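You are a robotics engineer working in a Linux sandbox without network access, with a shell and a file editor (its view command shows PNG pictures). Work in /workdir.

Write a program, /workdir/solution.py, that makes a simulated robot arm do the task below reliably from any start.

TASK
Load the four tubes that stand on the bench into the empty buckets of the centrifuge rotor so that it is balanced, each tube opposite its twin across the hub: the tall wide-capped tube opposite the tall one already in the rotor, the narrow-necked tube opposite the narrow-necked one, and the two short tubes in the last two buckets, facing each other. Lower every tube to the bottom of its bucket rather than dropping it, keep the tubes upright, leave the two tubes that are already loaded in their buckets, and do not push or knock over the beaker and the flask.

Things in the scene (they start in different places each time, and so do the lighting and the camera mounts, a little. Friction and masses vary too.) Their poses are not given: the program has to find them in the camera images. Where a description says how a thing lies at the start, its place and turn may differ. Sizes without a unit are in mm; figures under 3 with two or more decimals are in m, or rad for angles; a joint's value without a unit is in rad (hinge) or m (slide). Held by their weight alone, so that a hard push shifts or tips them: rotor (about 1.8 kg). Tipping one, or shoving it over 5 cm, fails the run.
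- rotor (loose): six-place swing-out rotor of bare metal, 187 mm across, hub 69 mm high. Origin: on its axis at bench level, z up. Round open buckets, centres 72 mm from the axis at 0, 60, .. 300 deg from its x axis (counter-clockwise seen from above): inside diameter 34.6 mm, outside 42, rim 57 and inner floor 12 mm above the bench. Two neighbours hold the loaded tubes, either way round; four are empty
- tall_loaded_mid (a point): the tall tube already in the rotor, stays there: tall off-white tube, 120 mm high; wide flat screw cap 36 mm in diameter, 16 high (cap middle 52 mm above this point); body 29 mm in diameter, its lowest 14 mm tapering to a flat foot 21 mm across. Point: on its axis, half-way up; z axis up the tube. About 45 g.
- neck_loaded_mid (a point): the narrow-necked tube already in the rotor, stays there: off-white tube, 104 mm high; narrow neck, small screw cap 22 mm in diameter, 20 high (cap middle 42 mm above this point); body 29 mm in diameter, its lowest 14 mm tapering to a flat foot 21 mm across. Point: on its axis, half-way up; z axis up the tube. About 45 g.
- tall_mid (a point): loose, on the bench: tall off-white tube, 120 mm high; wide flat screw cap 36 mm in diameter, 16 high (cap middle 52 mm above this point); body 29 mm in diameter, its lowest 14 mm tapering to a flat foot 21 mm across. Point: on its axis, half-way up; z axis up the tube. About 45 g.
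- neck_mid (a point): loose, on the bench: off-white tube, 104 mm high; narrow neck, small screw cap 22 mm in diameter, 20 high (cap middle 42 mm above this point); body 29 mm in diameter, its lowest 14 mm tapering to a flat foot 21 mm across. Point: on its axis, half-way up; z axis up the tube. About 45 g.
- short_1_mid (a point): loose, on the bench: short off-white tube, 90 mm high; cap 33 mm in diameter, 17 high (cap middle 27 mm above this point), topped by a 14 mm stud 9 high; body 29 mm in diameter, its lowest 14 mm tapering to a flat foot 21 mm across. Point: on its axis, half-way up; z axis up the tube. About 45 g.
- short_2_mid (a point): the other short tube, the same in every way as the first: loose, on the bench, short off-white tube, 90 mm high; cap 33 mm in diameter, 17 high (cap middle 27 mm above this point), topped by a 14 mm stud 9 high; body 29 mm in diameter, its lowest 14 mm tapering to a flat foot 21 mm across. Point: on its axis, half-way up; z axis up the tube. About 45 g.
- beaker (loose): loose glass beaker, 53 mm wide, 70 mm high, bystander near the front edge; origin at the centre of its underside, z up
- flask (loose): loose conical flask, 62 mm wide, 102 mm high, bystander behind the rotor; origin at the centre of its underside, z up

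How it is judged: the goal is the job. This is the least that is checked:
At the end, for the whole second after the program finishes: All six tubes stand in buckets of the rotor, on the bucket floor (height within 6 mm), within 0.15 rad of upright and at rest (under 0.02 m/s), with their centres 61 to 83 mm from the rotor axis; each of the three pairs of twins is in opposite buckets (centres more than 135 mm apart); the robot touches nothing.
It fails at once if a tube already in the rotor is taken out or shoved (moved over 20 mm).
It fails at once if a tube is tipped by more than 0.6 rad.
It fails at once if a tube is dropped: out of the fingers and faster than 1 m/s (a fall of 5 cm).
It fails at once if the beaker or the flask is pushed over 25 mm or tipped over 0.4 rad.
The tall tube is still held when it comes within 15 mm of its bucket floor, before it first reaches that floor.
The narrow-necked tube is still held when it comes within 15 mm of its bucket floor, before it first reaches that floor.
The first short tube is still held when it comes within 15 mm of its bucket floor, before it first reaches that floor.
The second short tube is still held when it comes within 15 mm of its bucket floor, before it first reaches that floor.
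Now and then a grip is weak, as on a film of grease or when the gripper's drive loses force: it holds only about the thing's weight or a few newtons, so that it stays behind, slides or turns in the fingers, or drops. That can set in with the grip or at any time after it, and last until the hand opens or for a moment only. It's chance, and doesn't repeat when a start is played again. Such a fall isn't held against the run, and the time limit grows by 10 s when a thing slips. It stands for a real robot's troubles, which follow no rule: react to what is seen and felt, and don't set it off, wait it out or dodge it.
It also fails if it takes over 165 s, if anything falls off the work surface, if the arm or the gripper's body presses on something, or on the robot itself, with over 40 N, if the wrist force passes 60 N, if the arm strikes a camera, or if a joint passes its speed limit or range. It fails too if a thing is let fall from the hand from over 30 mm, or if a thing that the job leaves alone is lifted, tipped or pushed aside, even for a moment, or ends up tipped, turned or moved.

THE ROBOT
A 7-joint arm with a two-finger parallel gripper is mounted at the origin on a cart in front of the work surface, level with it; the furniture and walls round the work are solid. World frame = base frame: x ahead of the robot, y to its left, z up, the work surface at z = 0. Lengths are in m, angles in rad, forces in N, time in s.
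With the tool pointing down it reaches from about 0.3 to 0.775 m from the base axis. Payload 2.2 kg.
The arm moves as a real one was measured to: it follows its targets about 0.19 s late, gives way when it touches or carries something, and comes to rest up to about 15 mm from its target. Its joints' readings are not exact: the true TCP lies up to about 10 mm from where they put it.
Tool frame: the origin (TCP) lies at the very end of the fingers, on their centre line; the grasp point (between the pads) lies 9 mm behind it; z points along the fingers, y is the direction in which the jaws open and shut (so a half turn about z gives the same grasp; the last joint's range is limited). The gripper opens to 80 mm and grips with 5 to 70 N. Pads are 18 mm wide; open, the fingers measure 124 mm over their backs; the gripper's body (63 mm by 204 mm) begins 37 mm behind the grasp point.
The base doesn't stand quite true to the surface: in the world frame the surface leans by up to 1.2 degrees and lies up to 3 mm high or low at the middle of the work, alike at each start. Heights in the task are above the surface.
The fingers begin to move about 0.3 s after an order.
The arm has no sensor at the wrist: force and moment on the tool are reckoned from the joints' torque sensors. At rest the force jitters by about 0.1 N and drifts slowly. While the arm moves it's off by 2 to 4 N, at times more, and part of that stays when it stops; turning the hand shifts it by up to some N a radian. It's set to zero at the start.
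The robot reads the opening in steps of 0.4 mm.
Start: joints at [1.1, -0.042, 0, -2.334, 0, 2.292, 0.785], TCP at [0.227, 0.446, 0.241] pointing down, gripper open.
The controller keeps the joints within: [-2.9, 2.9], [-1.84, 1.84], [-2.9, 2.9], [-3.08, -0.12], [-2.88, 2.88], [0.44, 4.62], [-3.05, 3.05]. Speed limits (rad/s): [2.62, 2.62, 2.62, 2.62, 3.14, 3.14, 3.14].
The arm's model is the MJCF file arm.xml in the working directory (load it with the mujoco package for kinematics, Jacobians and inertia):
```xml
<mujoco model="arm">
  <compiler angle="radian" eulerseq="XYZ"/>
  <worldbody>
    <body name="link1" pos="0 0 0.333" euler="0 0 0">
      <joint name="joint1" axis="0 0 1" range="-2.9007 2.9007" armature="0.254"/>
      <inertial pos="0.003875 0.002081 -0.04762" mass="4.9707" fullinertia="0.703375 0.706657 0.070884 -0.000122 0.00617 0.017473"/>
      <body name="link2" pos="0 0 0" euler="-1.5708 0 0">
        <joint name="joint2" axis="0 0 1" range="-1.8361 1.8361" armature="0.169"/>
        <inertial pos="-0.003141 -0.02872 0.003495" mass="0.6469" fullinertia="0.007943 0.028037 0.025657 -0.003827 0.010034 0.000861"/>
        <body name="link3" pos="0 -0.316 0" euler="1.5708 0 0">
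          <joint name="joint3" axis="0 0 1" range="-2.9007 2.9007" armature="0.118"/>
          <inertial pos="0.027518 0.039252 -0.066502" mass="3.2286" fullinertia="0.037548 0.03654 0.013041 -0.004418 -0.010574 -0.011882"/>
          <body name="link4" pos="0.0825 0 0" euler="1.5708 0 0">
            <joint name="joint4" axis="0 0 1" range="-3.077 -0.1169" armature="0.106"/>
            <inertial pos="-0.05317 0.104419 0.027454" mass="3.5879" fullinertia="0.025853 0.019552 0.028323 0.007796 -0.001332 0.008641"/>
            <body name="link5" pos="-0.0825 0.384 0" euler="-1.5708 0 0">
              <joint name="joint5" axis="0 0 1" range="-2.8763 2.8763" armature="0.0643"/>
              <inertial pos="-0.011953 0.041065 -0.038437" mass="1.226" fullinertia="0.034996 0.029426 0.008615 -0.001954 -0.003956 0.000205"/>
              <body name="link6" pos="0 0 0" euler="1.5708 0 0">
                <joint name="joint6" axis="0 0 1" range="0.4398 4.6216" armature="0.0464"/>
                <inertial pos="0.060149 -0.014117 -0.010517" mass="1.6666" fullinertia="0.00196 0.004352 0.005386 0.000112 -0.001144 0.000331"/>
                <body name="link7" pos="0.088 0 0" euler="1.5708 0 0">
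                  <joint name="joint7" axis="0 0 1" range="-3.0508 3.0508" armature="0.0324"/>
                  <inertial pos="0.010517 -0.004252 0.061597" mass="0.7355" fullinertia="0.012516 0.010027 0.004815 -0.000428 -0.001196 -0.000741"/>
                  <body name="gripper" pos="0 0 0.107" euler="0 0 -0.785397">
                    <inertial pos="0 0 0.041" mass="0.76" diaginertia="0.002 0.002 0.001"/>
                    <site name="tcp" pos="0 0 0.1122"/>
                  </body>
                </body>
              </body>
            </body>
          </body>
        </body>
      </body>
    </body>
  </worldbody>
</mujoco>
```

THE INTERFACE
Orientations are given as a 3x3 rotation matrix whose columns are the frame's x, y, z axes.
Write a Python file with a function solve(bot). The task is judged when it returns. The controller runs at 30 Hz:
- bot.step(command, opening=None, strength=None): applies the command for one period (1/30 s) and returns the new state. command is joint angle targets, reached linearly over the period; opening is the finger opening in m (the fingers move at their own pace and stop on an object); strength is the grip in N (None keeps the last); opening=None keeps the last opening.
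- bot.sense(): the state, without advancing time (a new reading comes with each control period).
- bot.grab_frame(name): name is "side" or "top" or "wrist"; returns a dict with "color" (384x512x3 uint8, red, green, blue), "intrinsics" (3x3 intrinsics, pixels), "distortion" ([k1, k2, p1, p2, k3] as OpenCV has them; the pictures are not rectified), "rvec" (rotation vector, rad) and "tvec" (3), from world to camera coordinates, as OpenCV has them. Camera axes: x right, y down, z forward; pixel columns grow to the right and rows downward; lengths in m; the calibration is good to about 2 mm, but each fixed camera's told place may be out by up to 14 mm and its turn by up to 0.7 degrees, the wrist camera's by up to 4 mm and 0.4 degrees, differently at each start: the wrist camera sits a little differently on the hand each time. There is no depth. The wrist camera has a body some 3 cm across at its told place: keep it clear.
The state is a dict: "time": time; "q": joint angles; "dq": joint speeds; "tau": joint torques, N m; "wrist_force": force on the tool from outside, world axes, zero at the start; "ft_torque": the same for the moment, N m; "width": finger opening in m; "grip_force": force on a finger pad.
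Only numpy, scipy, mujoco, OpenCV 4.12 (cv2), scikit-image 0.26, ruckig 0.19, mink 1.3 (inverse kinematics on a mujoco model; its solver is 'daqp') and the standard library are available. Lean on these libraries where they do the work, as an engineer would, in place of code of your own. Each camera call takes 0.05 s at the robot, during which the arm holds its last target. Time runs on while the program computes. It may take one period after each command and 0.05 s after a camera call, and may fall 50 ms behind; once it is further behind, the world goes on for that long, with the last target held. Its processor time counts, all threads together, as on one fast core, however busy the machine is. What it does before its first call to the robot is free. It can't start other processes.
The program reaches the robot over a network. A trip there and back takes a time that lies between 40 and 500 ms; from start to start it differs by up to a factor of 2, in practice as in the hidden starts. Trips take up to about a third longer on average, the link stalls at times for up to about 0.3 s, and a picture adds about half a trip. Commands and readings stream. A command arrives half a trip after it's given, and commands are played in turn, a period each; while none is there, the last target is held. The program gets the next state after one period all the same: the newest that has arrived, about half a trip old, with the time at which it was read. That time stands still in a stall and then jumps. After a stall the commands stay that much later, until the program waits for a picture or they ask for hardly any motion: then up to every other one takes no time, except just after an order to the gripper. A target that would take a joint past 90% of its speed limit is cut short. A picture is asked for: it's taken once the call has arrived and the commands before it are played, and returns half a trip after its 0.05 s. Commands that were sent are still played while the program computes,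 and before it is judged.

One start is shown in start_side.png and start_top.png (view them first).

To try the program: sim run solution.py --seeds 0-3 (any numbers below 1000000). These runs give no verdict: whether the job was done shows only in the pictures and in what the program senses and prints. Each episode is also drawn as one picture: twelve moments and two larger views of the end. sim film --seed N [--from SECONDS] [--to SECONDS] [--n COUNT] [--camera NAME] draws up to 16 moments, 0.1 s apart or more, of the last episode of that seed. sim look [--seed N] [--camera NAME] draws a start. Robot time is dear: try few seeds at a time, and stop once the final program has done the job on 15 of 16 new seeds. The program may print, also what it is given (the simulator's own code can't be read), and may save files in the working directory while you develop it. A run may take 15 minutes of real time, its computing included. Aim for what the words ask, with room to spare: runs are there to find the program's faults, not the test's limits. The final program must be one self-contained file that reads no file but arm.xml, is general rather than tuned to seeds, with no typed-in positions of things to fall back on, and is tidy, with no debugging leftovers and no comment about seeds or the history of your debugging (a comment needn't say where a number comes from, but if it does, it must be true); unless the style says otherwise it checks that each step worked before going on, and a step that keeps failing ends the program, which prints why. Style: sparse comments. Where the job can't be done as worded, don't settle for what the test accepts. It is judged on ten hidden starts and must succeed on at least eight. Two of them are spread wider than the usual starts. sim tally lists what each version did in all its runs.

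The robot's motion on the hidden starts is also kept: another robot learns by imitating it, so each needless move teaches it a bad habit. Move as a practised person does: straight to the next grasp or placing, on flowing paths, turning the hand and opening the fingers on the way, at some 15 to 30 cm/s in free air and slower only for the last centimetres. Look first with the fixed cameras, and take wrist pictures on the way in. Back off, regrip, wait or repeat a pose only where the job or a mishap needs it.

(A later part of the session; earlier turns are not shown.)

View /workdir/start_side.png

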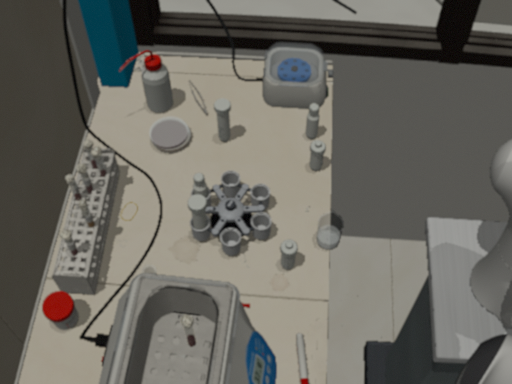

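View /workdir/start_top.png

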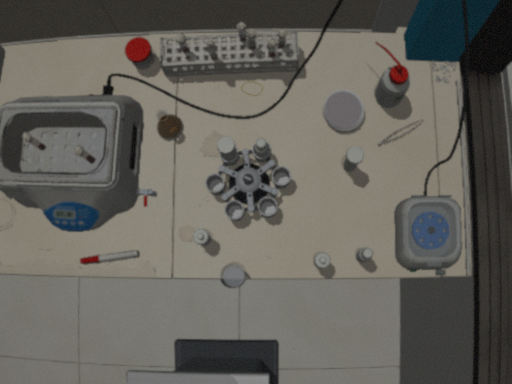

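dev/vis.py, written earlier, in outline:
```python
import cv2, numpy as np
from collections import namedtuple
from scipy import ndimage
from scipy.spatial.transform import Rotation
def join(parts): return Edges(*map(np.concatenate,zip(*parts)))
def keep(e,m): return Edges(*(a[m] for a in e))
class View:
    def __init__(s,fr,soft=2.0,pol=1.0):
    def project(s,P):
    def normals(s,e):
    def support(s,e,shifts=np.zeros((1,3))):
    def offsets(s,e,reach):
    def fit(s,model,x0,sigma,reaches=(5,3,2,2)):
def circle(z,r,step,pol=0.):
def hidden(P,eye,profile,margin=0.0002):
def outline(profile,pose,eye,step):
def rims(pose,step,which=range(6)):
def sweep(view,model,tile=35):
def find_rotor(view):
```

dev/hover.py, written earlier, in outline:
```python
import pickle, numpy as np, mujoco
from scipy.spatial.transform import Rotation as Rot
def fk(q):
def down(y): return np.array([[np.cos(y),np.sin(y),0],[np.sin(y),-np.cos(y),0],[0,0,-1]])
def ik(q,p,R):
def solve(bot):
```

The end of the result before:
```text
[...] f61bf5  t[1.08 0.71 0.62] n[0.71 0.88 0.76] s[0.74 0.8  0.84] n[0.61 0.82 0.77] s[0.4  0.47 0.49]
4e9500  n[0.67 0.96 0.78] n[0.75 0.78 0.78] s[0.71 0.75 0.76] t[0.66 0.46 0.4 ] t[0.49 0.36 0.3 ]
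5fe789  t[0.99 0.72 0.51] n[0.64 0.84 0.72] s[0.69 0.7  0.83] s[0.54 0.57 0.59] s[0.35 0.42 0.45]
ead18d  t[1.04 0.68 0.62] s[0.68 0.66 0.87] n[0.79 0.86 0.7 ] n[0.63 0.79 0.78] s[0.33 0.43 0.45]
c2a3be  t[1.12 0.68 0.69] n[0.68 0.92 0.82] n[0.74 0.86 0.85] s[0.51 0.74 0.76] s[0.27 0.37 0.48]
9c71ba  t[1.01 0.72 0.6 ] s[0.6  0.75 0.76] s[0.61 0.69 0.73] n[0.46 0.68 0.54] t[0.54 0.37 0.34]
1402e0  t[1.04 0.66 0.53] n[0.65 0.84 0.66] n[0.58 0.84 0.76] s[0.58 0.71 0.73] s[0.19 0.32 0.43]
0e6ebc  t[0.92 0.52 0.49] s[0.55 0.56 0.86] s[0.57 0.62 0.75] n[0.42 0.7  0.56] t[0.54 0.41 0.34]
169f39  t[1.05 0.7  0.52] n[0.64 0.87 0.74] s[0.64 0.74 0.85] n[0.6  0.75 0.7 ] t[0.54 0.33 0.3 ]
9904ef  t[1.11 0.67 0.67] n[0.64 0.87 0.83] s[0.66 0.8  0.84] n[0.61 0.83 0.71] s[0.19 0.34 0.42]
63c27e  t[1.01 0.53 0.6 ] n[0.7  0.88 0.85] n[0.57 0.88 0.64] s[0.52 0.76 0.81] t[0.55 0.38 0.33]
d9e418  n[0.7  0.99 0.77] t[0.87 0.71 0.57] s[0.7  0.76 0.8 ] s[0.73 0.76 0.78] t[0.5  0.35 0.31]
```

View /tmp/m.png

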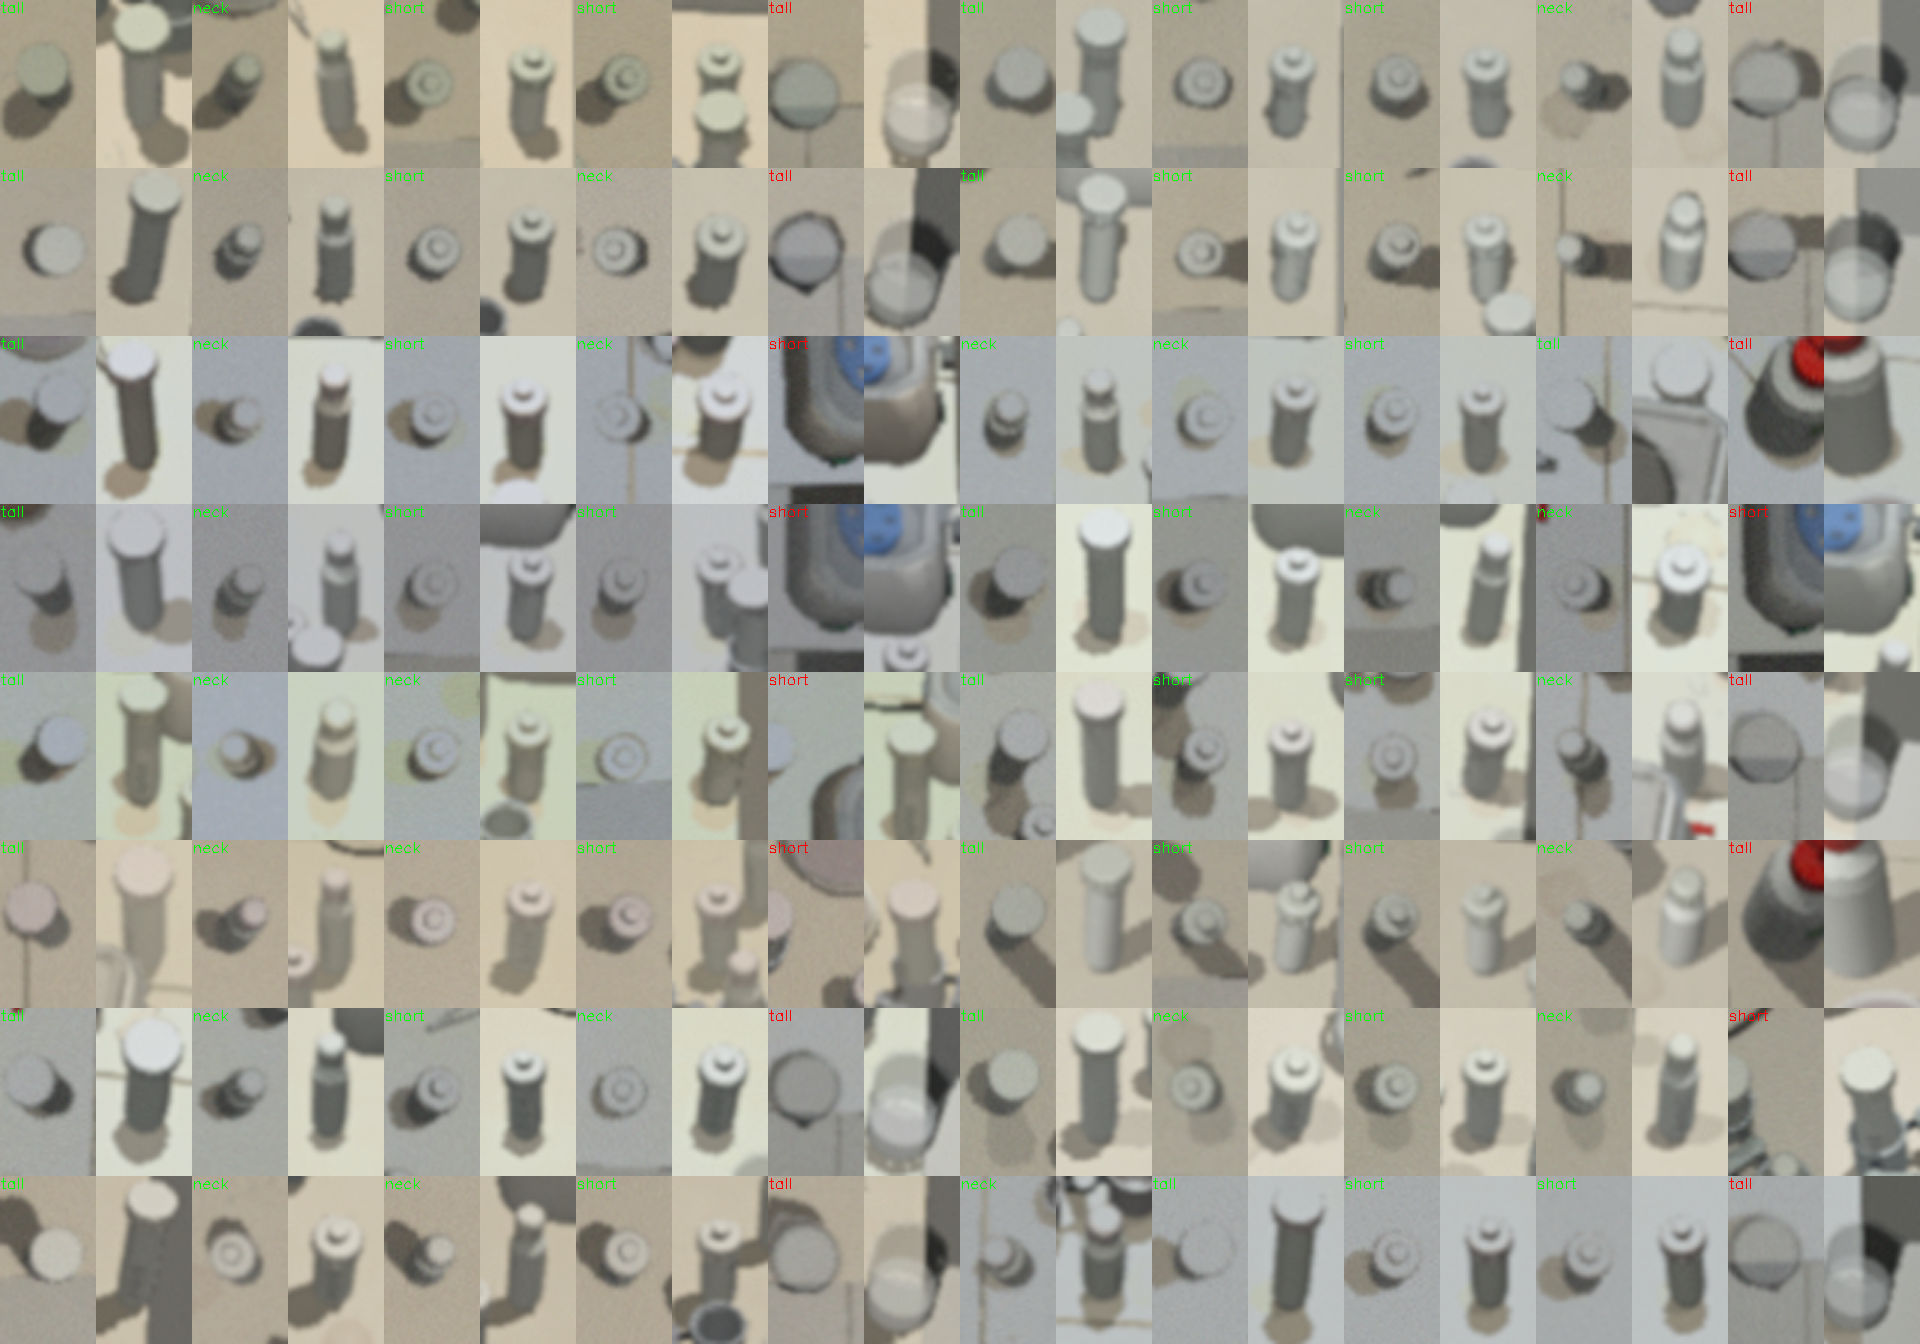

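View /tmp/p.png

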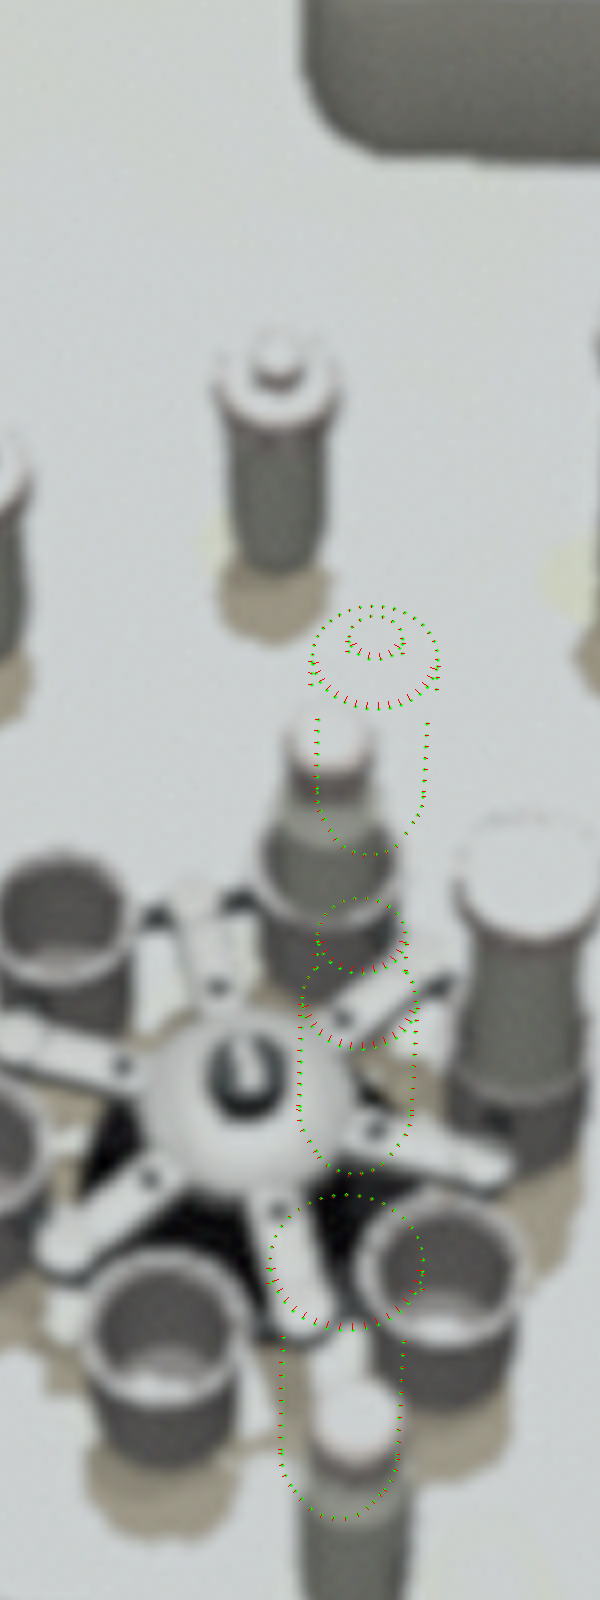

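```bash
cd /workdir; cat > dev/t3.py <<'E'
import sys;sys.path.insert(0,'dev')
from vis import *
import pickle,glob,os
e=outline(PROFILES['tall'],np.zeros(3),np.array([.1,0,.25]),.002);print(np.round(e.points[np.abs(e.tangents[:,2])>.5]*1e3)[-8:])
fs=sorted(glob.glob('data/cap_*.pkl'),key=os.path.getmtime)
ims=[pickle.load(open(f,'rb'))['wrist']['color'][...,::-1] for f in fs]
g=lambda a:(255*(a/255.)**.6).astype(np.uint8)
A=np.vstack([np.hstack([g(a[260:]) for a in ims[i:i+4]]) for i in range(0,16,4)])
B=np.hstack([cv2.resize(g(ims[3][264:384,x:x+128]),None,fx=8,fy=8,interpolation=cv2.INTER_CUBIC) for x in (10,370)])
cv2.imwrite('/tmp/m.png',np.vstack([A,B]))
E
python dev/t3.py
```

View /tmp/m.png

```text
[[  3.  18. 106.]
 [  3.  18. 110.]
 [  3.  18. 113.]
 [  3.  18. 117.]
 [  3. -18. 106.]
 [  3. -18. 110.]
 [  3. -18. 113.]
 [  3. -18. 117.]]
```

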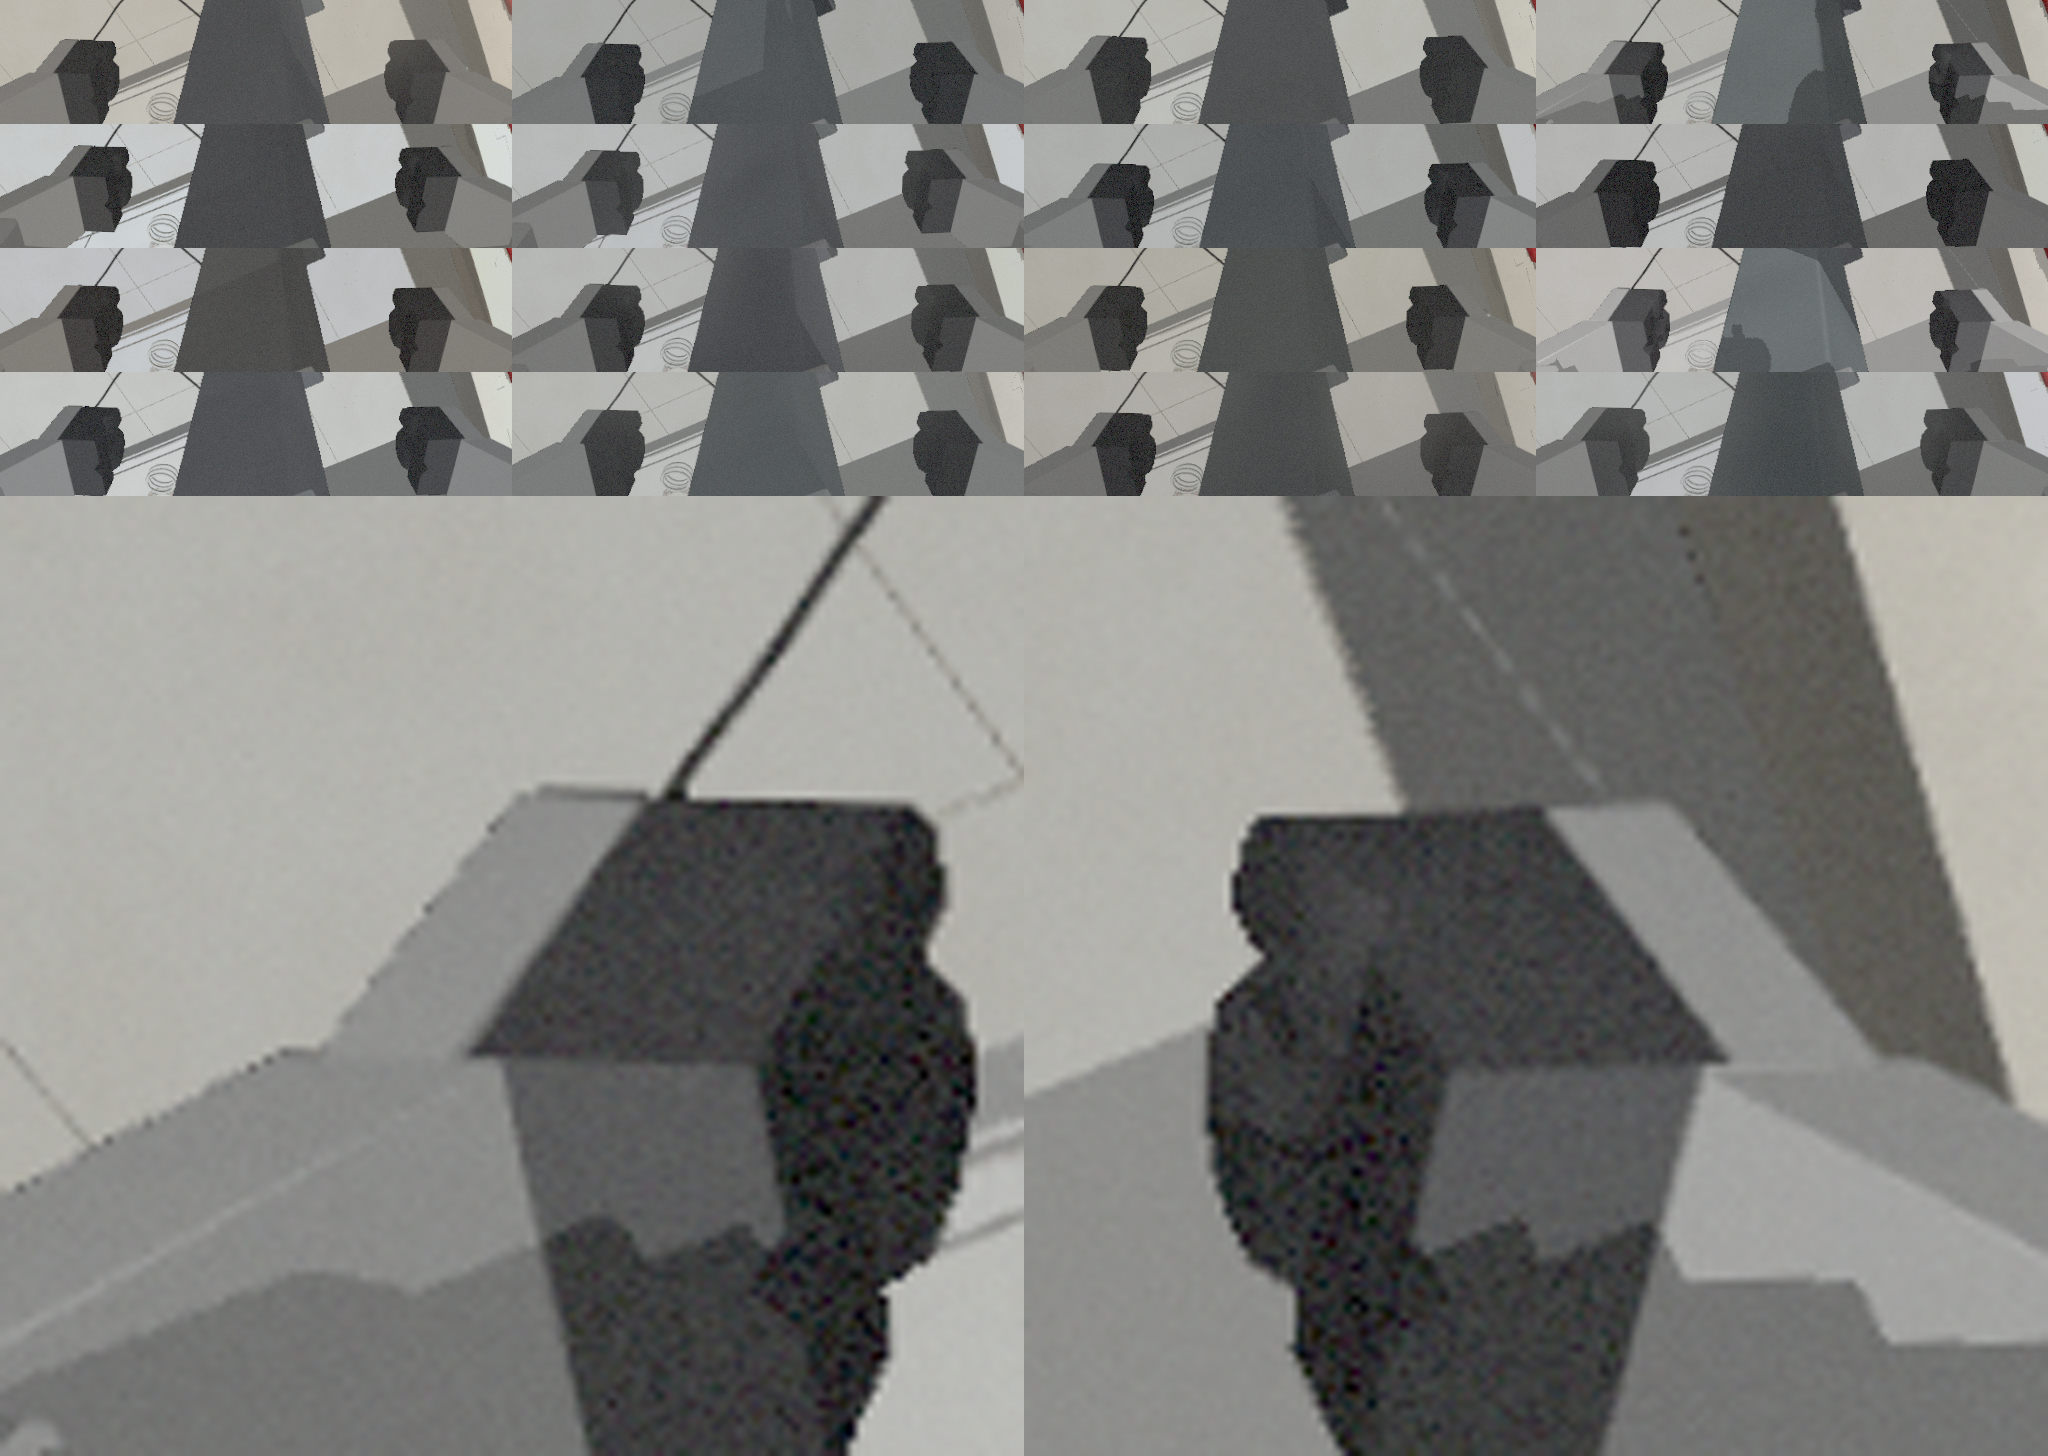

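```bash
cd /workdir; cat > dev/t3.py <<'E'
import sys;sys.path.insert(0,'dev')
from vis import *
from hover import fk
import pickle,glob,os
np.set_printoptions(precision=2,suppress=True)
fs=sorted(glob.glob('data/cap_*.pkl'),key=os.path.getmtime)
def tv(f):
    D=pickle.load(open(f,'rb'));v=View(D['wrist'],1.5,1.);p,R=fk(D['state']['q']);v.eye=R.T@(v.eye-p);v.R=v.R@R;v.D=D['wrist'];return v
v=tv(fs[3])
def bp(u,ax,val):
    x=cv2.undistortPoints(np.array([[u]],float),v.K,v.D['distortion']).ravel();d=v.R.T@np.r_[x,1];return (v.eye+d*(val*MM-v.eye[ax])/d[ax])*1e3
for (a,b),ax,val in [((910,805),0,8.8),((648,798),0,8.8),((470,1055),0,8.8),((500,1060),0,8.8),((585,1450),2,-18),((972,1040),0,0),((970,1150),0,0),((1260,818),0,8.8),((1548,808),0,8.8),((1728,1060),0,8.8),((1703,1068),0,8.8),((1605,1450),2,-18),((1210,1040),0,0),((1212,1170),0,0)]:
    print(bp((10+(a+.5)/8-.5 if a<1024 else 370+(a-1024+.5)/8-.5,264+(b-496+.5)/8-.5),ax,val))
E
python dev/t3.py
```

```text
[  8.8  -36.44  -9.93]
[  8.8  -45.49  -9.87]
[  8.8  -45.57 -23.13]
[  8.8  -44.56 -23.3 ]
[-12.05 -47.96 -18.  ]
[  0.   -35.09 -10.93]
[  0.   -33.51 -16.38]
[  8.8   37.08 -10.62]
[  8.8   47.15 -10.43]
[  8.8   46.85 -23.43]
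[  8.8   45.9  -23.74]
[-12.23  49.88 -18.  ]
[  0.    36.51 -10.96]
[  0.    34.37 -17.36]
```

```bash
cd /workdir; cat >> dev/t3.py <<'E'
def fingers(x,L):
    parts=[]
    for s in (1,-1):
        for a,b in L:
            a,b=np.array(a)*[1,s,1]*MM,np.array(b)*[1,s,1]*MM;n=int(np.linalg.norm(b-a)/.0007)
            parts.append(Edges(a+(np.arange(n)[:,None]+.5)/n*(b-a)+x[:3],np.tile(s*(b-a)/np.linalg.norm(b-a),(n,1)),np.ones(n)))
    return join(parts)
eye=np.array([67.2,0,-93.5]);sc=lambda p:eye+(np.array(p)-eye)*1.056
L=np.array([[sc(a),sc(b)] for a,b in [((8.8,46.3,-10.2),(8.8,37.2,-10.3)),((8.8,46.2,-23),(8.8,46.3,-10.4)),((-8,47.6,-19),(8.8,45.2,-23.6)),((0,35.8,-10.9),(0,33.9,-16.9))]])
g=np.stack(np.meshgrid(*[np.arange(-.007,.0071,.0007)]*3),-1).reshape(-1,3)
X=[];out=[]
for f in fs:
    v=tv(f);s=v.support(fingers(np.zeros(3),L),g);x,q=v.fit(lambda x:fingers(x,L),g[s.argmax()],[.005]*3,(3,2,2));print(x*1e3,q,s.max());X.append(x*1e3)
    I=draw(v,[fingers(x,L)],3,2);out.append(np.hstack([I[810:,150:450],I[810:,1100:1400]]))
print(np.mean(X,0),np.std(X,0),np.min(X,0),np.max(X,0),L)
cv2.imwrite('/tmp/m.png',np.vstack([np.hstack(out[i:i+3]) for i in range(0,12,3)]))
E
python dev/t3.py | tail -30
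```

View /tmp/m.png

```text
[-12.23  49.88 -18.  ]
[  0.    36.51 -10.96]
[  0.    34.37 -17.36]
[5.94 6.35 6.28] 0.208955223880597 0.35902283
[7.01 7.1  7.3 ] 0.20149253731343283 0.3397751
[6.97 6.98 6.25] 0.2835820895522388 0.41077042
[ 4.76  1.34 -6.88] 0.29850746268656714 0.3867874
[ 0.22 -2.89 -5.05] 0.26865671641791045 0.2990857
[3.8  5.51 3.15] 0.26119402985074625 0.26673335
[ 2.7  -5.33  5.93] 0.1417910447761194 0.29828748
[6.32 7.21 7.28] 0.1865671641791045 0.3187839
[5.66 6.27 6.17] 0.1865671641791045 0.42273286
[6.96 7.1  6.86] 0.20149253731343283 0.3151757
[6.47 6.55 7.15] 0.21641791044776118 0.38921508
[ 4.17  2.23 -5.3 ] 0.35074626865671643 0.44519672
[7.51 7.07 6.06] 0.27611940298507465 0.33112755
[6.65 7.05 7.75] 0.21641791044776118 0.29367563
[6.76 6.76 5.42] 0.27611940298507465 0.29752326
[0.1  5.37 3.14] 0.3358208955223881 0.40564904
[5.13 4.67 3.84] [2.28 3.74 4.79] [ 0.1  -5.33 -6.88] [7.51 7.21 7.75] [[[  5.53  48.89  -5.54]
  [  5.53  39.28  -5.64]]

 [[  5.53  48.79 -19.05]
  [  5.53  48.89  -5.75]]

 [[-12.21  50.27 -14.83]
  [  5.53  47.73 -19.69]]

 [[ -3.76  37.8   -6.27]
  [ -3.76  35.8  -12.61]]]
```

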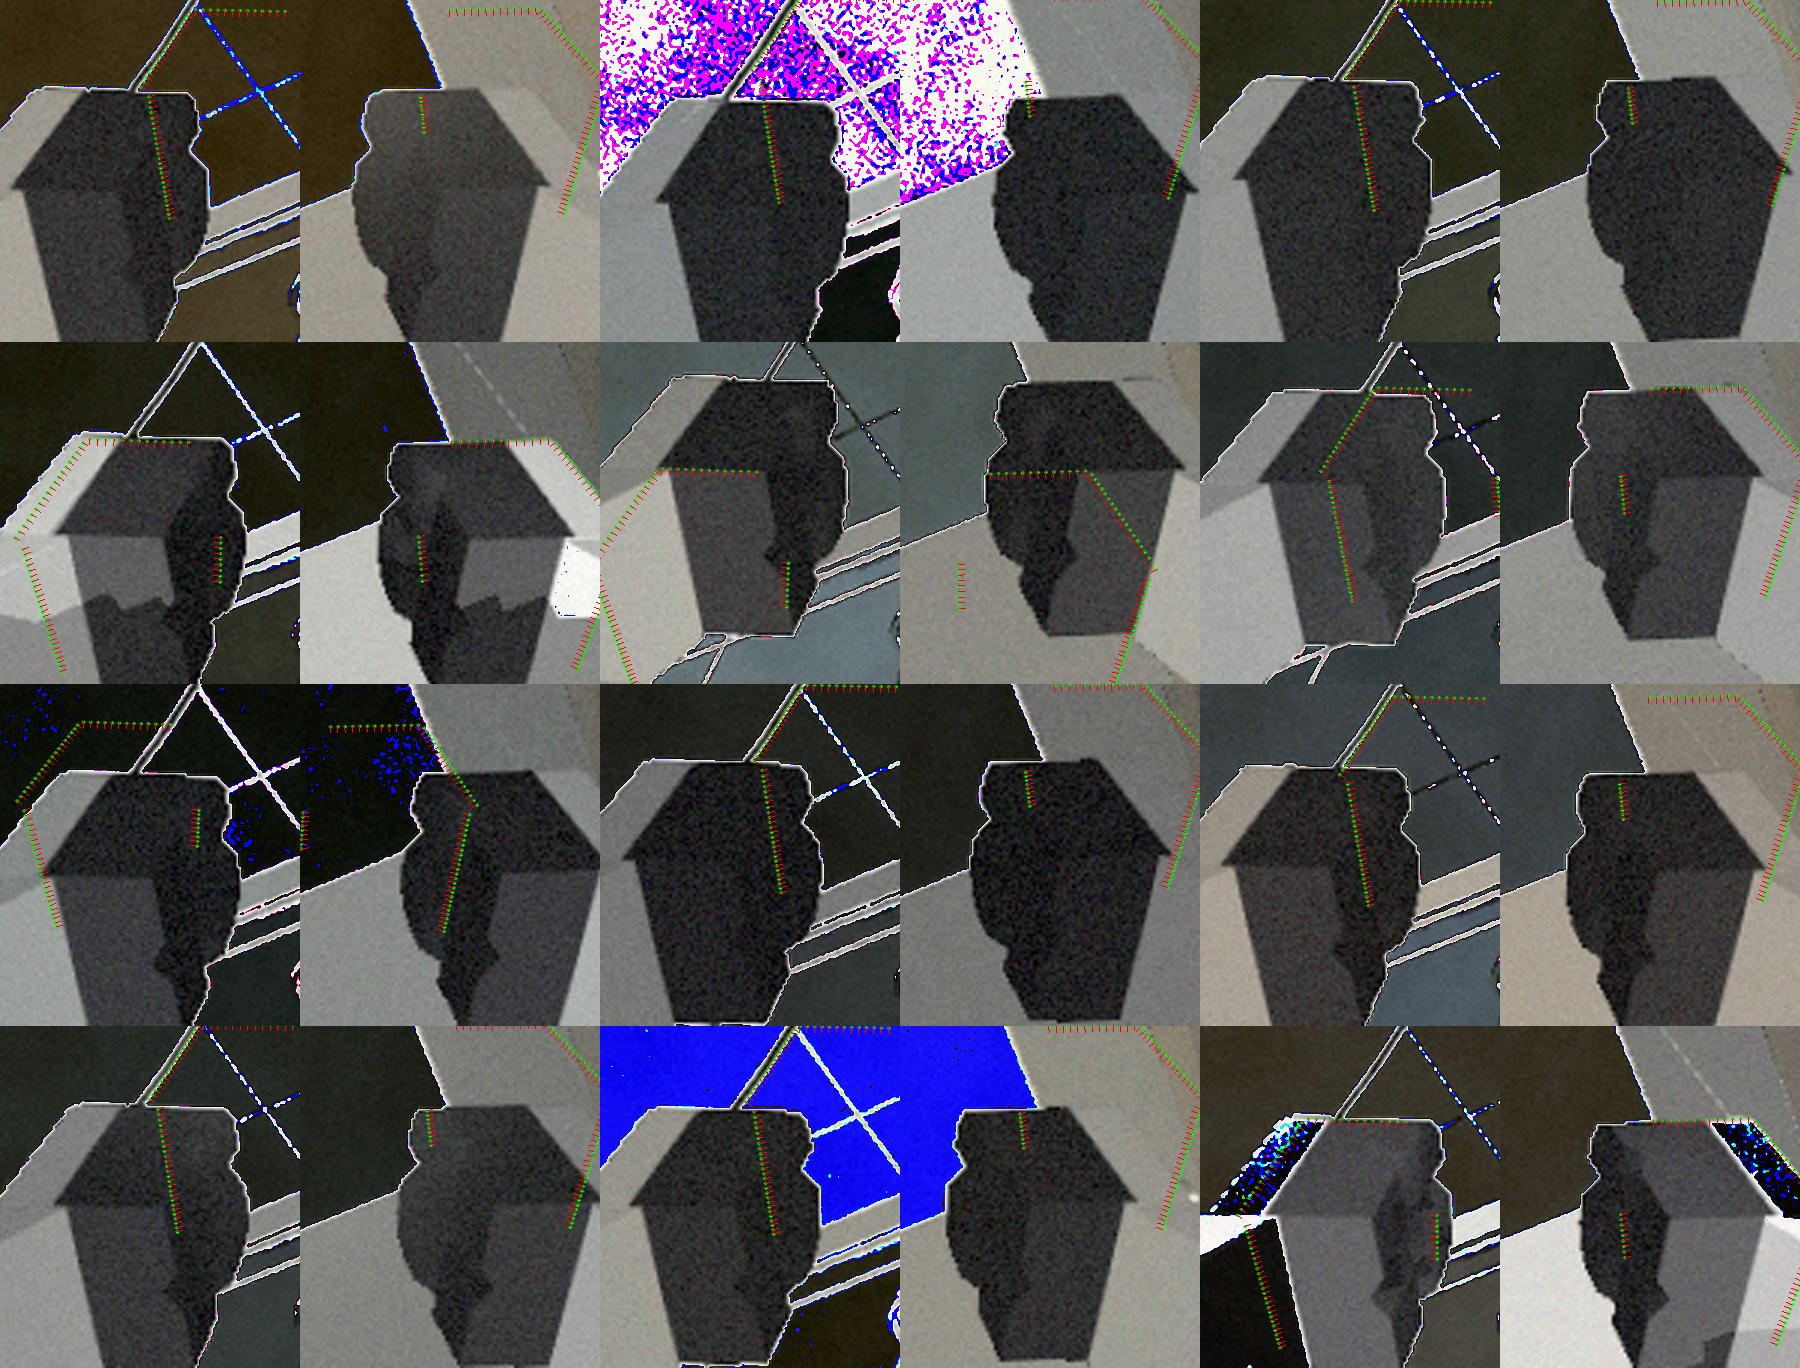

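```bash
cd /workdir; sed -i 's/np.tile(s\*(b-a)/np.tile(-s*(b-a)/; s/draw(v,\[fingers(x,L)\],3,2)/draw(v,[fingers(x,L)],3,2.)/' dev/t3.py; python dev/t3.py | tail -27
```

View /tmp/m.png

```text
[ 1.57 -2.15 -1.28] 0.8059701492537313 1.8523923
[ 1.04  1.93 -2.01] 0.7761194029850746 1.7093186
[ 3.44  0.65 -2.2 ] 0.8059701492537313 1.9504645
[ 0.06  0.81 -0.26] 0.8059701492537313 1.8299451
[5.69 1.33 1.3 ] 0.8582089552238806 2.029347
[3.71 0.54 2.39] 0.8656716417910447 1.8315006
[ 3.17  1.73 -3.4 ] 0.7835820895522388 1.6224939
[ 3.15 -0.68 -1.5 ] 0.8656716417910447 1.7953148
[ 2.13 -1.14 -1.49] 0.8208955223880597 1.701631
[ 2.95  1.96 -1.64] 0.8507462686567164 1.7683525
[ 0.67 -1.95  1.28] 0.9253731343283582 2.0338242
[-0.04  1.34  0.53] 0.8955223880597015 2.0091767
[ 4.46  0.24 -2.86] 0.7611940298507462 1.666633
[ 2.89  2.24 -2.29] 0.8134328358208955 1.8348356
[ 1.35  1.47 -1.37] 0.8656716417910447 2.010662
[ 4.   -3.03 -2.81] 0.8134328358208955 1.6650488
[ 2.52  0.33 -1.1 ] [1.58 1.59 1.63] [-0.04 -3.03 -3.4 ] [5.69 2.24 2.39] [[[  5.53  48.89  -5.54]
  [  5.53  39.28  -5.64]]

 [[  5.53  48.79 -19.05]
  [  5.53  48.89  -5.75]]

 [[-12.21  50.27 -14.83]
  [  5.53  47.73 -19.69]]

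 [[ -3.76  37.8   -6.27]
  [ -3.76  35.8  -12.61]]]
```

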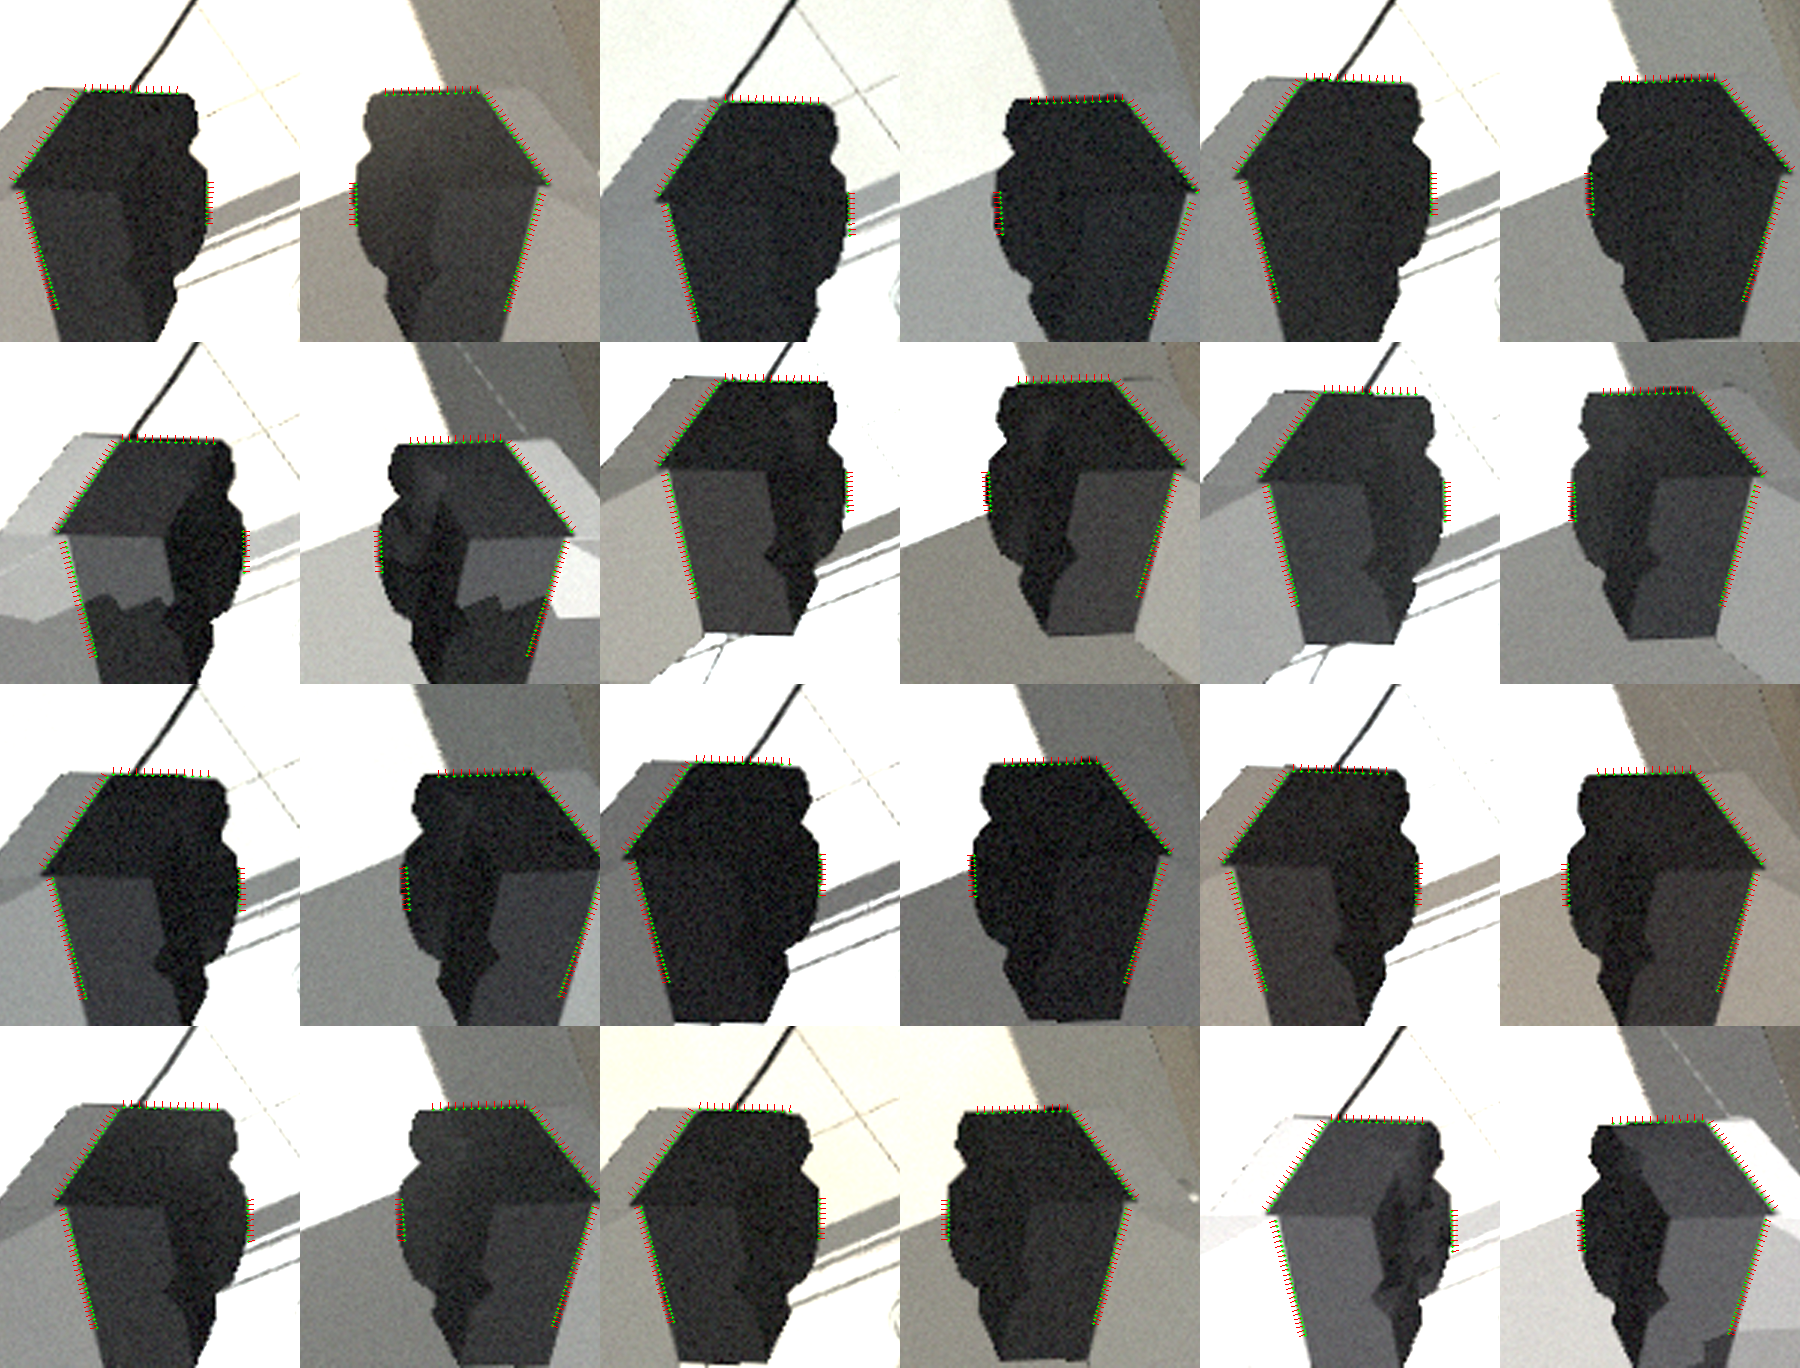

